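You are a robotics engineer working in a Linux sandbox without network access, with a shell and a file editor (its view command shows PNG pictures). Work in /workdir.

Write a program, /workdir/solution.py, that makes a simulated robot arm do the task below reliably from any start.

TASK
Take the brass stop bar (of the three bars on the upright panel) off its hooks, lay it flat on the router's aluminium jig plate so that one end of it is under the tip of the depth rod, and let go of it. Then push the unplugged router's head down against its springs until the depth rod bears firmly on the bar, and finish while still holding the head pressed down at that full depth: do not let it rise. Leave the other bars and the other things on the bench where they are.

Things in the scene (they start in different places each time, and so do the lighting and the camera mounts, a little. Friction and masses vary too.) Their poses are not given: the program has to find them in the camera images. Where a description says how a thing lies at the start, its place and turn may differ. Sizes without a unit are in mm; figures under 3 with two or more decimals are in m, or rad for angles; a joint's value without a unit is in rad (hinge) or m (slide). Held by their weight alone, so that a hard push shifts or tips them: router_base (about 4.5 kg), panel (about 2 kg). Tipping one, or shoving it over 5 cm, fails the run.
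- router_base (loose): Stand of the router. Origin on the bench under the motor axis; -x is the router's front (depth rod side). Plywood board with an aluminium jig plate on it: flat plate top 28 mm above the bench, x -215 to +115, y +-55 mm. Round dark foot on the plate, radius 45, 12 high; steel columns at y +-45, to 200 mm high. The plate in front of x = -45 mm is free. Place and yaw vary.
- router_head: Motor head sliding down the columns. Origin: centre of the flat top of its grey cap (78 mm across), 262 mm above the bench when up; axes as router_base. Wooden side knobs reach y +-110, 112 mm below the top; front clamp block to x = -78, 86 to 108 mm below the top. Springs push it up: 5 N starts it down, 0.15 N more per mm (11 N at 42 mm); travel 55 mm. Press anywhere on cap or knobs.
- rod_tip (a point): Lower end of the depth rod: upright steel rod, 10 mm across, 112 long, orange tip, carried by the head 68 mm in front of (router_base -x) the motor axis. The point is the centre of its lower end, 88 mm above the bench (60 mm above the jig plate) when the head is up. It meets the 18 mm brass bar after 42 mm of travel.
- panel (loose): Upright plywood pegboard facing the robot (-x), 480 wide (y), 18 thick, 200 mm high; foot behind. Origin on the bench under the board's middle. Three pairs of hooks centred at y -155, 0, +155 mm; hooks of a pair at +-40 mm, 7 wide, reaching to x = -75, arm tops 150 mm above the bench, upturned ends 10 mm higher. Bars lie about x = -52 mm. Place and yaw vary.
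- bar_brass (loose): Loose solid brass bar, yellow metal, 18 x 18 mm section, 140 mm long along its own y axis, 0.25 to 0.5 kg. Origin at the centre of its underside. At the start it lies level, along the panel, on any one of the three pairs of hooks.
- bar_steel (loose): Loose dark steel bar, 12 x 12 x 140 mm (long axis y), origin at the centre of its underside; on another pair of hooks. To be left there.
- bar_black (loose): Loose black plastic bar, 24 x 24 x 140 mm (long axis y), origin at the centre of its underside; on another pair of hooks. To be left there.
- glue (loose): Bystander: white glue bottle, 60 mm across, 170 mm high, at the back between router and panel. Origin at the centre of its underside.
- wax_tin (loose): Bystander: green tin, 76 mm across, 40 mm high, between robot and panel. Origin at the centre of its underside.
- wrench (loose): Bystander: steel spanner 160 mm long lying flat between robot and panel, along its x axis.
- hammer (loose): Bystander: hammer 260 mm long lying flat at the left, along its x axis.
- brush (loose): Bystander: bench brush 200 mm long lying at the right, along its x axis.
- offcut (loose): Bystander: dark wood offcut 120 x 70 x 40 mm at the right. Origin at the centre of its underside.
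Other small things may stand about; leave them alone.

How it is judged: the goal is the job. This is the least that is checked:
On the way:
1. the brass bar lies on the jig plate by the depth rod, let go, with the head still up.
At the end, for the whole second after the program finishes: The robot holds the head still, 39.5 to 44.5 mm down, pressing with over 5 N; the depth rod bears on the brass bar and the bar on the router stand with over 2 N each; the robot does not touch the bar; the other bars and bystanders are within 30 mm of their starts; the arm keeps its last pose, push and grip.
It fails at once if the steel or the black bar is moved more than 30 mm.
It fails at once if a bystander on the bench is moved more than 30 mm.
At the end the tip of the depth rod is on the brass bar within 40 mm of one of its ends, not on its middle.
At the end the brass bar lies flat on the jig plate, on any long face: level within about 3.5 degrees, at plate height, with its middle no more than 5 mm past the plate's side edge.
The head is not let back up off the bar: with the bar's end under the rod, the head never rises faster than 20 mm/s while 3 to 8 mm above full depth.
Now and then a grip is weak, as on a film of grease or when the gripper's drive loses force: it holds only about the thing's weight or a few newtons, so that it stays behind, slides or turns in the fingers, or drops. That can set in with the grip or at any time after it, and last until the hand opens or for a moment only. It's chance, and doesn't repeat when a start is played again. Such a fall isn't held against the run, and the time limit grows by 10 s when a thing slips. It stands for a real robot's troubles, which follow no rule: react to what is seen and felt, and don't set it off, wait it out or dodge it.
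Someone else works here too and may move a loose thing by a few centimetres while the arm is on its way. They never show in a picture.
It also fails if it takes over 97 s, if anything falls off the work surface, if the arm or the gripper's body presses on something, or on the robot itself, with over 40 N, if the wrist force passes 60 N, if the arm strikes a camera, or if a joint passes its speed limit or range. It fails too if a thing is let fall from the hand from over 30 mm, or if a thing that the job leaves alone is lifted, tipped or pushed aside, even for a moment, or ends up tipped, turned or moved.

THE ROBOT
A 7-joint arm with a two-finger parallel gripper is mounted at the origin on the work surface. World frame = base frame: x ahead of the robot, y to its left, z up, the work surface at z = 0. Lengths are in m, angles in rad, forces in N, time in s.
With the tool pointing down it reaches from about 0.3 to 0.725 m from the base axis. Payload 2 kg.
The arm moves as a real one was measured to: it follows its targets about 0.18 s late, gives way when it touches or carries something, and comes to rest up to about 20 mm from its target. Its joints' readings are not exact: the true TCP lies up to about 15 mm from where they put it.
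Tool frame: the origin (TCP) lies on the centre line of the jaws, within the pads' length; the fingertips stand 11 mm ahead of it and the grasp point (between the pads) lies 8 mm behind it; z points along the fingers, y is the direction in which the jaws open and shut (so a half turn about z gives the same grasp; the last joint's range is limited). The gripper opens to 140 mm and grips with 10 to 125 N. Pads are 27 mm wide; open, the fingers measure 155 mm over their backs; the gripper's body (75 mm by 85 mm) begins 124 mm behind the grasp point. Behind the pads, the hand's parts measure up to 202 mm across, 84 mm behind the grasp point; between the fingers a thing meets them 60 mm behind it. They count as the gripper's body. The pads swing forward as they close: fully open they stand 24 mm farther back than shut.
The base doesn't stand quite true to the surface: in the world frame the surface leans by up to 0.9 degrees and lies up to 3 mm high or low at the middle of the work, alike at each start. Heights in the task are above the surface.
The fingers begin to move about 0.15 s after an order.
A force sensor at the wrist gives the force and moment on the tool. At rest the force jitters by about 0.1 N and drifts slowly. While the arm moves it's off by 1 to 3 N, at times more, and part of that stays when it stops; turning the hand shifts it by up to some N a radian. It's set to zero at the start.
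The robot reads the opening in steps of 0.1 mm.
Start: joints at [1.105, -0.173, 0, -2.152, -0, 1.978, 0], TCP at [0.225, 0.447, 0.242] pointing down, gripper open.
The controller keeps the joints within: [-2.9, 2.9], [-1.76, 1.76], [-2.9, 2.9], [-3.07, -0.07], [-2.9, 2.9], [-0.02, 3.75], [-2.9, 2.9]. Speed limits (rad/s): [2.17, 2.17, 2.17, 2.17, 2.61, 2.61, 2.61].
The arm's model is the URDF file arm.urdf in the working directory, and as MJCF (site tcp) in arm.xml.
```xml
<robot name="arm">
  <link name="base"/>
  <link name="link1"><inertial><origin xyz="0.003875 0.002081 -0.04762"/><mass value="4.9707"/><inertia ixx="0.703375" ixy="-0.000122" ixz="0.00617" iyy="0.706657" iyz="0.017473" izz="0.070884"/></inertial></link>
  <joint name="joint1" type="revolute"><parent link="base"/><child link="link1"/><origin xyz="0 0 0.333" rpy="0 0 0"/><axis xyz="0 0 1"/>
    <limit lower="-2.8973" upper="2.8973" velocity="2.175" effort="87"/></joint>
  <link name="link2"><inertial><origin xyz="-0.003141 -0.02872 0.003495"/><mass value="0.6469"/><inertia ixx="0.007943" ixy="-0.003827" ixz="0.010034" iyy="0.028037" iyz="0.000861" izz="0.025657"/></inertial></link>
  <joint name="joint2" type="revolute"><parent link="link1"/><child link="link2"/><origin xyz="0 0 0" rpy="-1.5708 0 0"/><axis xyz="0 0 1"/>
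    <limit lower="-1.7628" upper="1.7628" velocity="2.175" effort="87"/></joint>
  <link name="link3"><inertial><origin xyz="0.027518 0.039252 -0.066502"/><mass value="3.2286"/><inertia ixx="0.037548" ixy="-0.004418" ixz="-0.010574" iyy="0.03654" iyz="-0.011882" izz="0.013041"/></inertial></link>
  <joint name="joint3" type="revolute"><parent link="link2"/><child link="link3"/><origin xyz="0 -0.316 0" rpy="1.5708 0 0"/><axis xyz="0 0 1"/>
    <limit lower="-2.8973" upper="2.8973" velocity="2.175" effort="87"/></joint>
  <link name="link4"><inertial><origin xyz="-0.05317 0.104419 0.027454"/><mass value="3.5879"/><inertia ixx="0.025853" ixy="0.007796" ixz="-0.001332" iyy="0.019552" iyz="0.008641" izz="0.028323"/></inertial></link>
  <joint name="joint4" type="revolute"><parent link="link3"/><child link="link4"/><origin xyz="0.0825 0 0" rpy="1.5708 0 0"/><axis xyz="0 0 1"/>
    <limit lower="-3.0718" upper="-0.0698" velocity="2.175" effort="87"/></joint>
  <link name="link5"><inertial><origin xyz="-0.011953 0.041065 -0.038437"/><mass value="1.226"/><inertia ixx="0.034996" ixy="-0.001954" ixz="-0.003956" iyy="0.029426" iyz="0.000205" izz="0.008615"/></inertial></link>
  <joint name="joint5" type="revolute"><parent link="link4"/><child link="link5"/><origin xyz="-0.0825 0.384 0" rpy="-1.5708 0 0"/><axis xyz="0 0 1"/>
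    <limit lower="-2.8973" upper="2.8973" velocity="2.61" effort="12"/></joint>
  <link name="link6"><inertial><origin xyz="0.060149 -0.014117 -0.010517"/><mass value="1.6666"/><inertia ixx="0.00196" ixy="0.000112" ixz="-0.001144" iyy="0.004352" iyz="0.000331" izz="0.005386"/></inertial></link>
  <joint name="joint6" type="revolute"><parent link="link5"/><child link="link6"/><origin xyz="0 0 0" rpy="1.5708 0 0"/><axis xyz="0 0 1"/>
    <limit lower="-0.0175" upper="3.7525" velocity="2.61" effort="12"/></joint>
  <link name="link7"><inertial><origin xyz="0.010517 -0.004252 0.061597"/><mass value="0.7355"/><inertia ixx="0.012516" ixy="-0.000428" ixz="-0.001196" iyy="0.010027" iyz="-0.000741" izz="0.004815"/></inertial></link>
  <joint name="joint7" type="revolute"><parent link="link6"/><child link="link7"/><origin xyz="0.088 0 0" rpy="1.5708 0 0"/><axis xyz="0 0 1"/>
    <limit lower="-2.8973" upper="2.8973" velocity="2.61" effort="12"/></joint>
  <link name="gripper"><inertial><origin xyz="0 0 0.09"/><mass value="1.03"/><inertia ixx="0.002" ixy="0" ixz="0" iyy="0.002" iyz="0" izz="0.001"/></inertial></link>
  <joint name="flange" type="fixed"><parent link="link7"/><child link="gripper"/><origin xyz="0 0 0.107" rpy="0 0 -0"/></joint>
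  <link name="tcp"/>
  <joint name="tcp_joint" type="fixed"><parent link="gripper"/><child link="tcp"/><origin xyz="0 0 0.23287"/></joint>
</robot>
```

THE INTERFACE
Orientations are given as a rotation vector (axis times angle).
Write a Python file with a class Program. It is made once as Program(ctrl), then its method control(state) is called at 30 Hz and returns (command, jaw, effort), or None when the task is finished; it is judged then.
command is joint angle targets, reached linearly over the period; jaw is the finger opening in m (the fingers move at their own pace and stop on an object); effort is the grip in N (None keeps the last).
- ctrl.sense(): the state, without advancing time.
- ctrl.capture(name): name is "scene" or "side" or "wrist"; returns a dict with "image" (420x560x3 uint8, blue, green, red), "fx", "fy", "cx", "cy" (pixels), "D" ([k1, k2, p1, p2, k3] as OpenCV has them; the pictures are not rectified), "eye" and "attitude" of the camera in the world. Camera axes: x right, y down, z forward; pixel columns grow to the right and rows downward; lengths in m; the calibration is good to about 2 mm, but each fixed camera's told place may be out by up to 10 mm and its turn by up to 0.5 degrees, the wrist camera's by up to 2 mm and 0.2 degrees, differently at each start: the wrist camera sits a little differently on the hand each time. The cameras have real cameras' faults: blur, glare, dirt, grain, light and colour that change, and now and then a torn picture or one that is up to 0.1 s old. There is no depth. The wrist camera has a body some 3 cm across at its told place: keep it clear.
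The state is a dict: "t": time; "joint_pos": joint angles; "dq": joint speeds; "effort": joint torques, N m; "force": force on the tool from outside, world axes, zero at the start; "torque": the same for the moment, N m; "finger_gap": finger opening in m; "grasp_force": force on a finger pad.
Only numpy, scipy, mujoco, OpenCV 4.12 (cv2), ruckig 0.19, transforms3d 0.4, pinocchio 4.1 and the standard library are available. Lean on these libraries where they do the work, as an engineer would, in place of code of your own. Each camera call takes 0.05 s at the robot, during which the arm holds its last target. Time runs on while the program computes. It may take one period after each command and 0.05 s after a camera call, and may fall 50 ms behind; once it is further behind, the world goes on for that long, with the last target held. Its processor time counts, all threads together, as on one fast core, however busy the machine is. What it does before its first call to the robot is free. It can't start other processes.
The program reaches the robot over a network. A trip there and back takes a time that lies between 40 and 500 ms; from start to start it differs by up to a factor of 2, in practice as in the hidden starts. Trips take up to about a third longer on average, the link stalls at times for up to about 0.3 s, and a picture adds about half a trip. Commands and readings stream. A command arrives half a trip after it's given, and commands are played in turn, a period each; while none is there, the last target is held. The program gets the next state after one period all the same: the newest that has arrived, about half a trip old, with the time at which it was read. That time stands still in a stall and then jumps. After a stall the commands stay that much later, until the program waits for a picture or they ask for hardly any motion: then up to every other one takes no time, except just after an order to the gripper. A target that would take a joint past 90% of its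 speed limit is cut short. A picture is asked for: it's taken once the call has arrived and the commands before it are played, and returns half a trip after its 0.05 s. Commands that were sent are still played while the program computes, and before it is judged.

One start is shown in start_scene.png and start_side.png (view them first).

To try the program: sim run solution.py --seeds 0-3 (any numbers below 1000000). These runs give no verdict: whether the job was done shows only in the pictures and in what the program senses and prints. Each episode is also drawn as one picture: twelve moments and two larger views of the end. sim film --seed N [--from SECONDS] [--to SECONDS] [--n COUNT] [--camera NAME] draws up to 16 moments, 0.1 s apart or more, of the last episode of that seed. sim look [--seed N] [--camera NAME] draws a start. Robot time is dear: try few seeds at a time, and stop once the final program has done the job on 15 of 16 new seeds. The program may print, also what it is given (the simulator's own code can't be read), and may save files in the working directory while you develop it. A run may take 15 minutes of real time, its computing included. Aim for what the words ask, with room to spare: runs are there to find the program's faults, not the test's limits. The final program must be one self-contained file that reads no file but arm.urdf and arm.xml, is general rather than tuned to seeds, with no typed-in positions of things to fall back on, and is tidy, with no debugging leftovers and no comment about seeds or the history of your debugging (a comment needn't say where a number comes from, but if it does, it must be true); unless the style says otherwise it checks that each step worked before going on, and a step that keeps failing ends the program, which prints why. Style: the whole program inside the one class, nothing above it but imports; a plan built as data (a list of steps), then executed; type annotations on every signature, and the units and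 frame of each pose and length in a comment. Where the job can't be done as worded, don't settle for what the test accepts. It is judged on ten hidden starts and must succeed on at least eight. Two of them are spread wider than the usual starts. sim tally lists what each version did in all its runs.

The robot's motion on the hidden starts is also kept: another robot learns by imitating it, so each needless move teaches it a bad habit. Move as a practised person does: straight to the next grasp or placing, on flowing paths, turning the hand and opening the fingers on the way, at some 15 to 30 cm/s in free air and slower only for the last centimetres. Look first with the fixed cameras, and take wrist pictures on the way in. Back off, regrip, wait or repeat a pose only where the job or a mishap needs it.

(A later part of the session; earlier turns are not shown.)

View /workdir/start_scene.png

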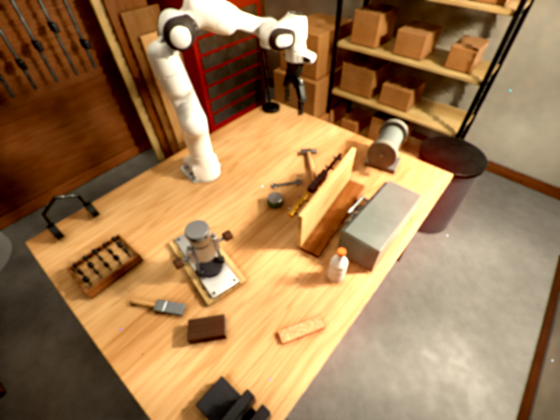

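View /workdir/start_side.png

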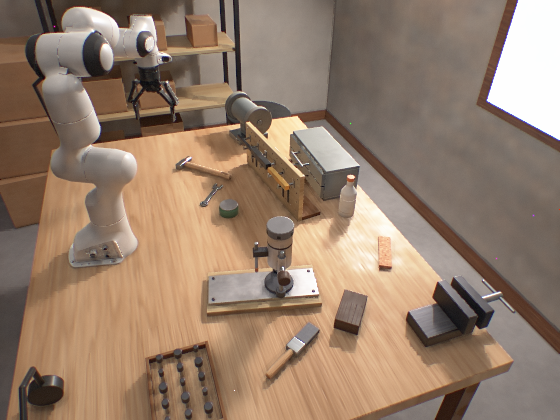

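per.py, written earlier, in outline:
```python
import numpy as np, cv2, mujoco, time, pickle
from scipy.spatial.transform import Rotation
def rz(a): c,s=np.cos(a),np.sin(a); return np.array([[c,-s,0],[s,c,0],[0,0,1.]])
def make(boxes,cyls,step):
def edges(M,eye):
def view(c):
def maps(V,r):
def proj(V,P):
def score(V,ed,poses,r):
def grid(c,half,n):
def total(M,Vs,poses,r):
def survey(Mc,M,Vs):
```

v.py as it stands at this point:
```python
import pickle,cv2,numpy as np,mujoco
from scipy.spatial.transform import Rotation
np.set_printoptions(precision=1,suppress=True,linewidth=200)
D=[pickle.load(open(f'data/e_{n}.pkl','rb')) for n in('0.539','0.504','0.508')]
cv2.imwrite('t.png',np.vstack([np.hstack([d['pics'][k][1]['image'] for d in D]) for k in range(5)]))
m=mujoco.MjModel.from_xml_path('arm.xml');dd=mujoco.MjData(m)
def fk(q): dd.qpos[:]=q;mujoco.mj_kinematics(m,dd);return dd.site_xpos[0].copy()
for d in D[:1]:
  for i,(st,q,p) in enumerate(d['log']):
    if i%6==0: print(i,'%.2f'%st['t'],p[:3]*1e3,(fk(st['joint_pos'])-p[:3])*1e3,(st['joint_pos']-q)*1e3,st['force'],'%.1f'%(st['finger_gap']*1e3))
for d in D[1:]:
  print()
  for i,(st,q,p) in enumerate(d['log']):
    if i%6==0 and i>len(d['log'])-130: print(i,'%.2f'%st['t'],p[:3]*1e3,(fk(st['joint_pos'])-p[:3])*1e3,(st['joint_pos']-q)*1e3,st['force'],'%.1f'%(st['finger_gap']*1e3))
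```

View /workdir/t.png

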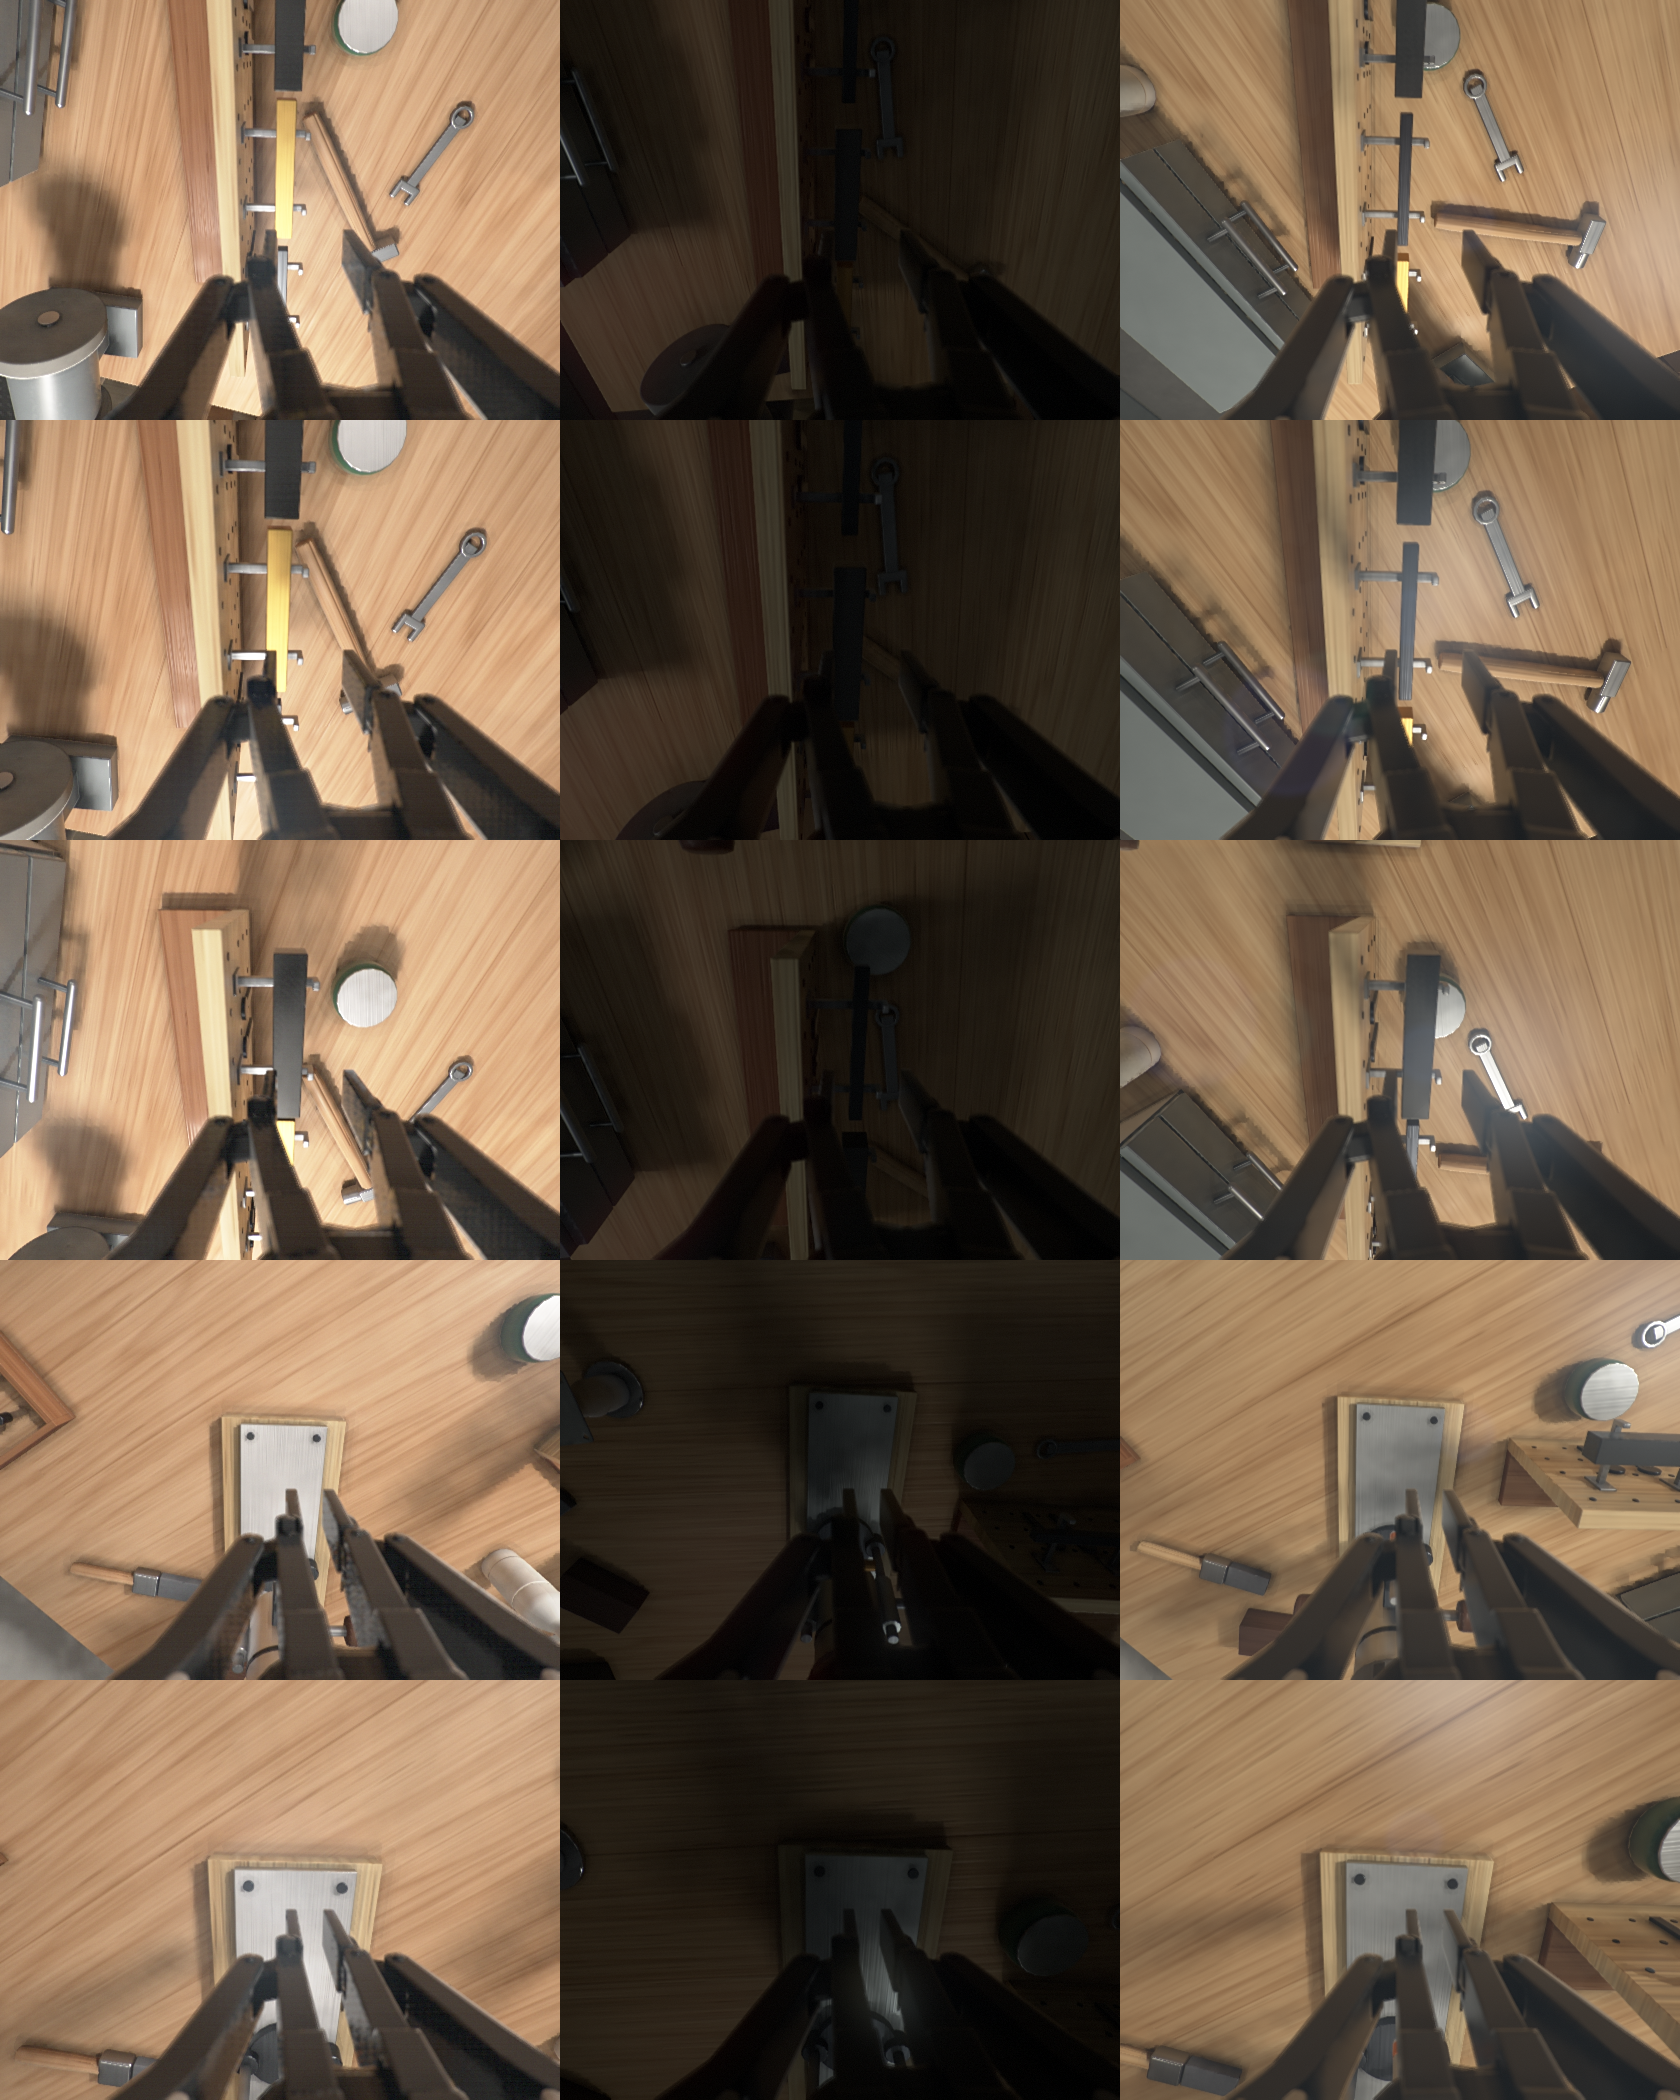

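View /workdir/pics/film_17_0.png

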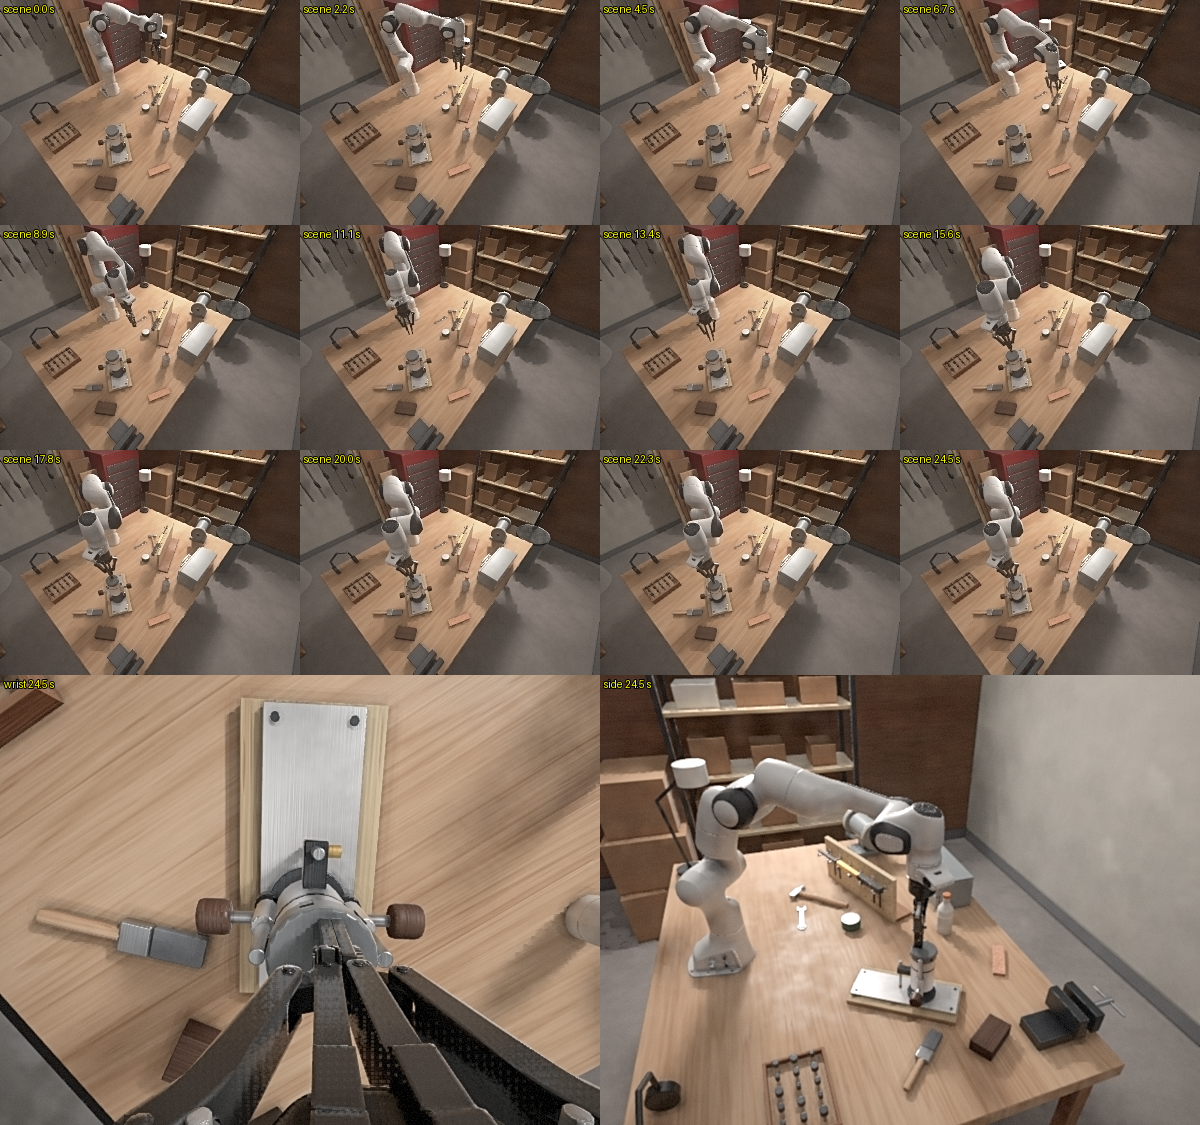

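```bash
cd /workdir; cat > idn.py <<'E'
import pickle,cv2,numpy as np,mujoco
np.set_printoptions(precision=4,suppress=True,linewidth=200)
D=[pickle.load(open(f'data/e_{n}.pkl','rb')) for n in('0.539','0.504','0.508')]
m=mujoco.MjModel.from_xml_path('arm.xml');dd=mujoco.MjData(m)
def grav(q): dd.qpos[:]=q;mujoco.mj_forward(m,dd);return dd.qfrc_bias.copy()
for d in D:
    L=d['log'][:450]; q=np.array([l[0]['joint_pos'] for l in L]);dq=np.array([l[0]['dq'] for l in L]);c=np.array([l[1] for l in L]);ef=np.array([l[0]['effort'] for l in L]); G=np.array([grav(x) for x in q])
    ddq=np.gradient(dq,axis=0)*30
    print()
    for j in range(7):
        best=None
        for dl in np.arange(2,14,.5):
            e=np.interp(np.arange(len(c))-dl,np.arange(len(c)),c[:,j])-q[:,j]; k=(abs(dq[:,j])>.015)&(abs(dq[:,j])<.4)
            if k.sum()<10: break
            A=np.c_[dq[:,j],np.sign(dq[:,j]),np.ones(len(c))][k]; x=np.linalg.lstsq(A,e[k],rcond=None)[0]; r=np.std(A@x-e[k])
            if best is None or r<best[0]: best=(r,dl,x)
        print(j,best)
    print('rest: err, eff-G, G')
    for i in (80,122,182,266,314,404): print(np.round(1e3*(c[i]-q[i]),1),np.round(ef[i]-G[i],2),G[i].round(1))
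    L=d['log'][-1]; dd.qpos[:]=L[0]['joint_pos']; mujoco.mj_forward(m,dd); J=np.zeros((3,7)); mujoco.mj_jacSite(m,dd,J,None,0); print('end',1e3*(L[1]-L[0]['joint_pos']),-J.T@L[0]['force'])
E
python idn.py
cat > v.py <<'E'
from per import *
D=[pickle.load(open(f'data/e_{n}.pkl','rb')) for n in('0.539','0.504','0.508')]
def up(im): return cv2.resize(np.clip(im*(130/im[:250].mean()),0,255).astype(np.uint8),None,fx=3,fy=3,interpolation=2)
cv2.imwrite('t.png',np.vstack([np.hstack([up(view(d['pics'][k][1])['im'][a:a+280,180:400]) for d in D]) for k,a in ((2,40),(4,140))]))
E
python v.py
```

View /workdir/t.png

```text

0 (np.float64(0.003074903945116519), np.float64(11.0), array([-0.0079,  0.0036, -0.0036]))
1 (np.float64(0.011350764323362992), np.float64(13.5), array([-0.0188,  0.0098, -0.0134]))
2 (np.float64(0.0014651458053592603), np.float64(2.0), array([ 0.1259, -0.0013,  0.005 ]))
3 (np.float64(0.014749349072061097), np.float64(8.5), array([0.1007, 0.0236, 0.0013]))
4 (np.float64(0.002463832941024103), np.float64(8.5), array([0.0667, 0.015 , 0.0001]))
5 (np.float64(0.006876193825259056), np.float64(8.5), array([ 0.1013,  0.0265, -0.0056]))
6 (np.float64(0.005665800211812033), np.float64(8.0), array([0.0793, 0.0239, 0.006 ]))
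rest: err, eff-G, G
[-11.2   6.    8.1  26.   13.3 -29.7 -17.7] [-0.04 -0.78  0.75  1.87  0.65 -0.55 -0.47] [  0.  -25.2  -0.2  24.1   1.    2.4   0. ]
[ -4.9 -19.1   6.9 -16.4  14.5  26.6 -17.2] [ 0.34 -1.84  0.92  0.61  0.69  1.02 -0.47] [  0.  -26.7  -0.1  23.7   0.9   2.3   0. ]
[ -6.5   4.5   6.3  25.   -3.7 -28.8 -10.1] [ 0.44 -0.87  0.95  1.99 -0.19 -0.57 -0.47] [  0.  -28.7  -0.1  23.6   0.9   2.2   0. ]
[ -7.1   4.2   9.8   7.3 -17.7  15.1  28.4] [-0.35 -0.35  0.63  1.18 -0.68  0.77  0.46] [  0.  -16.6  -0.3  24.4   0.7   3.    0. ]
[ -4.5 -17.6   9.8 -10.5 -13.1  16.8  23.8] [ 0.23 -1.61  0.96  0.47 -0.41  0.74  0.22] [  0.  -21.6  -0.2  21.7   0.5   3.    0. ]
[  6.3   5.8   2.9  31.5 -18.5 -37.   28.4] [ 1.42 -1.22  0.98  1.35 -0.7  -0.95  0.47] [  0.  -42.8   0.3  23.9   0.7   2.6  -0. ]
end [  5.8135  15.9418   2.9288 -59.9496 -17.9705  76.8612  27.4543] [ 0.3338 12.9115  0.3083 -8.1646  0.068  -0.4823  0.    ]

0 (np.float64(0.0037953607133455504), np.float64(13.5), array([0.0248, 0.009 , 0.0029]))
1 (np.float64(0.010180788546679998), np.float64(13.5), array([ 0.1027,  0.0097, -0.0163]))
2 None
3 (np.float64(0.011311381691270182), np.float64(13.0), array([0.1013, 0.0162, 0.0017]))
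4 (np.float64(0.0029578527795684874), np.float64(12.0), array([ 0.0629,  0.0175, -0.0013]))
5 (np.float64(0.013695079889001482), np.float64(12.5), array([ 0.1235,  0.0182, -0.004 ]))
6 (np.float64(0.006351384403354222), np.float64(11.0), array([0.0957, 0.0267, 0.0068]))
rest: err, eff-G, G
[ -9.6   7.9   5.6  23.   14.6 -15.9 -20.2] [-0.22 -0.43  0.43  1.91  0.67 -0.14 -0.49] [  0.  -22.8  -0.3  24.4   0.9   2.7   0. ]
[ -3.2 -17.    5.6 -15.1  15.6  24.8 -18.6] [ 0.41 -1.45  0.84  0.35  0.61  0.94 -0.47] [  0.  -24.4  -0.2  23.9   0.8   2.7   0. ]
[ -9.4 -31.2   5.8 -14.6  15.5 -15.9 -19.4] [-0.09 -1.94  0.55 -0.12  0.59 -0.56 -0.5 ] [  0.  -17.7  -0.4  23.9   0.8   2.6   0. ]
[ -4.9 -32.    6.3  -9.5 -17.  -21.2  26.9] [-0.49 -1.63  0.44 -0.22 -0.74 -0.82  0.49] [ 0.  -3.4 -0.8 24.6  0.8  3.   0. ]
[ 8.8 -8.6  6.3 -4.6  8.1 19.9  6.3] [ 0.93 -0.68  0.8   0.57  0.29  0.88 -0.  ] [ 0.  -6.2 -0.6 22.8  0.5  2.9  0. ]
[  7.6  -2.9   1.5  26.3 -19.1 -40.2  30.2] [ 1.03 -1.74  0.82  1.79 -0.76 -0.89  0.47] [  0.  -27.8  -0.1  24.2   0.7   2.6  -0. ]
end [  6.8651  35.4025   1.5352 -46.8014 -18.303   82.7348  29.5103] [-0.1158  9.9357 -0.1059 -6.7112 -0.1197  0.4697 -0.    ]

0 (np.float64(0.004742640104863628), np.float64(10.5), array([ 0.0515,  0.0045, -0.0045]))
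1 (np.float64(0.009297050853833307), np.float64(13.0), array([ 0.0526,  0.0091, -0.016 ]))
2 None
3 (np.float64(0.011710650666755053), np.float64(10.5), array([ 0.0975,  0.0167, -0.0018]))
4 (np.float64(0.0020552418859487794), np.float64(9.5), array([ 0.0723,  0.0174, -0.0006]))
5 (np.float64(0.011678794868979154), np.float64(10.0), array([ 0.1516,  0.0181, -0.0059]))
6 (np.float64(0.006778992778036747), np.float64(8.5), array([0.1195, 0.0254, 0.0061]))
rest: err, eff-G, G
[ -9.6   5.9   8.   18.   14.8  -3.3 -19.3] [-0.01 -0.59  0.73  1.78  0.66  0.32 -0.53] [  0.  -26.1  -0.2  24.4   0.8   2.8   0. ]
[ -4.5 -18.    6.4 -16.2  15.9  23.7 -19.4] [ 0.39 -1.66  0.87  0.48  0.66  0.93 -0.5 ] [  0.  -27.7  -0.1  24.    0.7   2.8   0. ]
[ -8.9 -28.2   6.4 -13.2  15.9 -15.1 -19.6] [ 0.01 -1.74  0.6  -0.17  0.66 -0.63 -0.48] [  0.  -17.5  -0.4  24.    0.8   2.7   0. ]
[ -5.  -29.7   6.4  -6.  -16.2 -26.4  26. ] [-0.53 -1.75  0.35  0.14 -0.67 -0.91  0.52] [ 0.  -6.9 -0.6 24.6  0.6  3.1  0. ]
[ -7.1 -11.    6.4  -5.8 -19.5  17.6  29.1] [-0.5  -0.92  0.3   0.49 -0.64  0.72  0.4 ] [  0.  -10.3  -0.5  22.2   0.5   3.    0. ]
[ -9.6  -1.    6.4  25.5  16.3 -38.7 -19.9] [-0.   -1.59  0.72  1.56  0.77 -0.95 -0.44] [  0.  -32.1   0.   24.2   0.6   2.6   0. ]
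end [ -8.5571  35.1474   6.3782 -50.1899  16.0459  83.9741 -19.4822] [ 0.5497 11.8915  0.558  -7.936   0.3327  0.1052 -0.    ]
```

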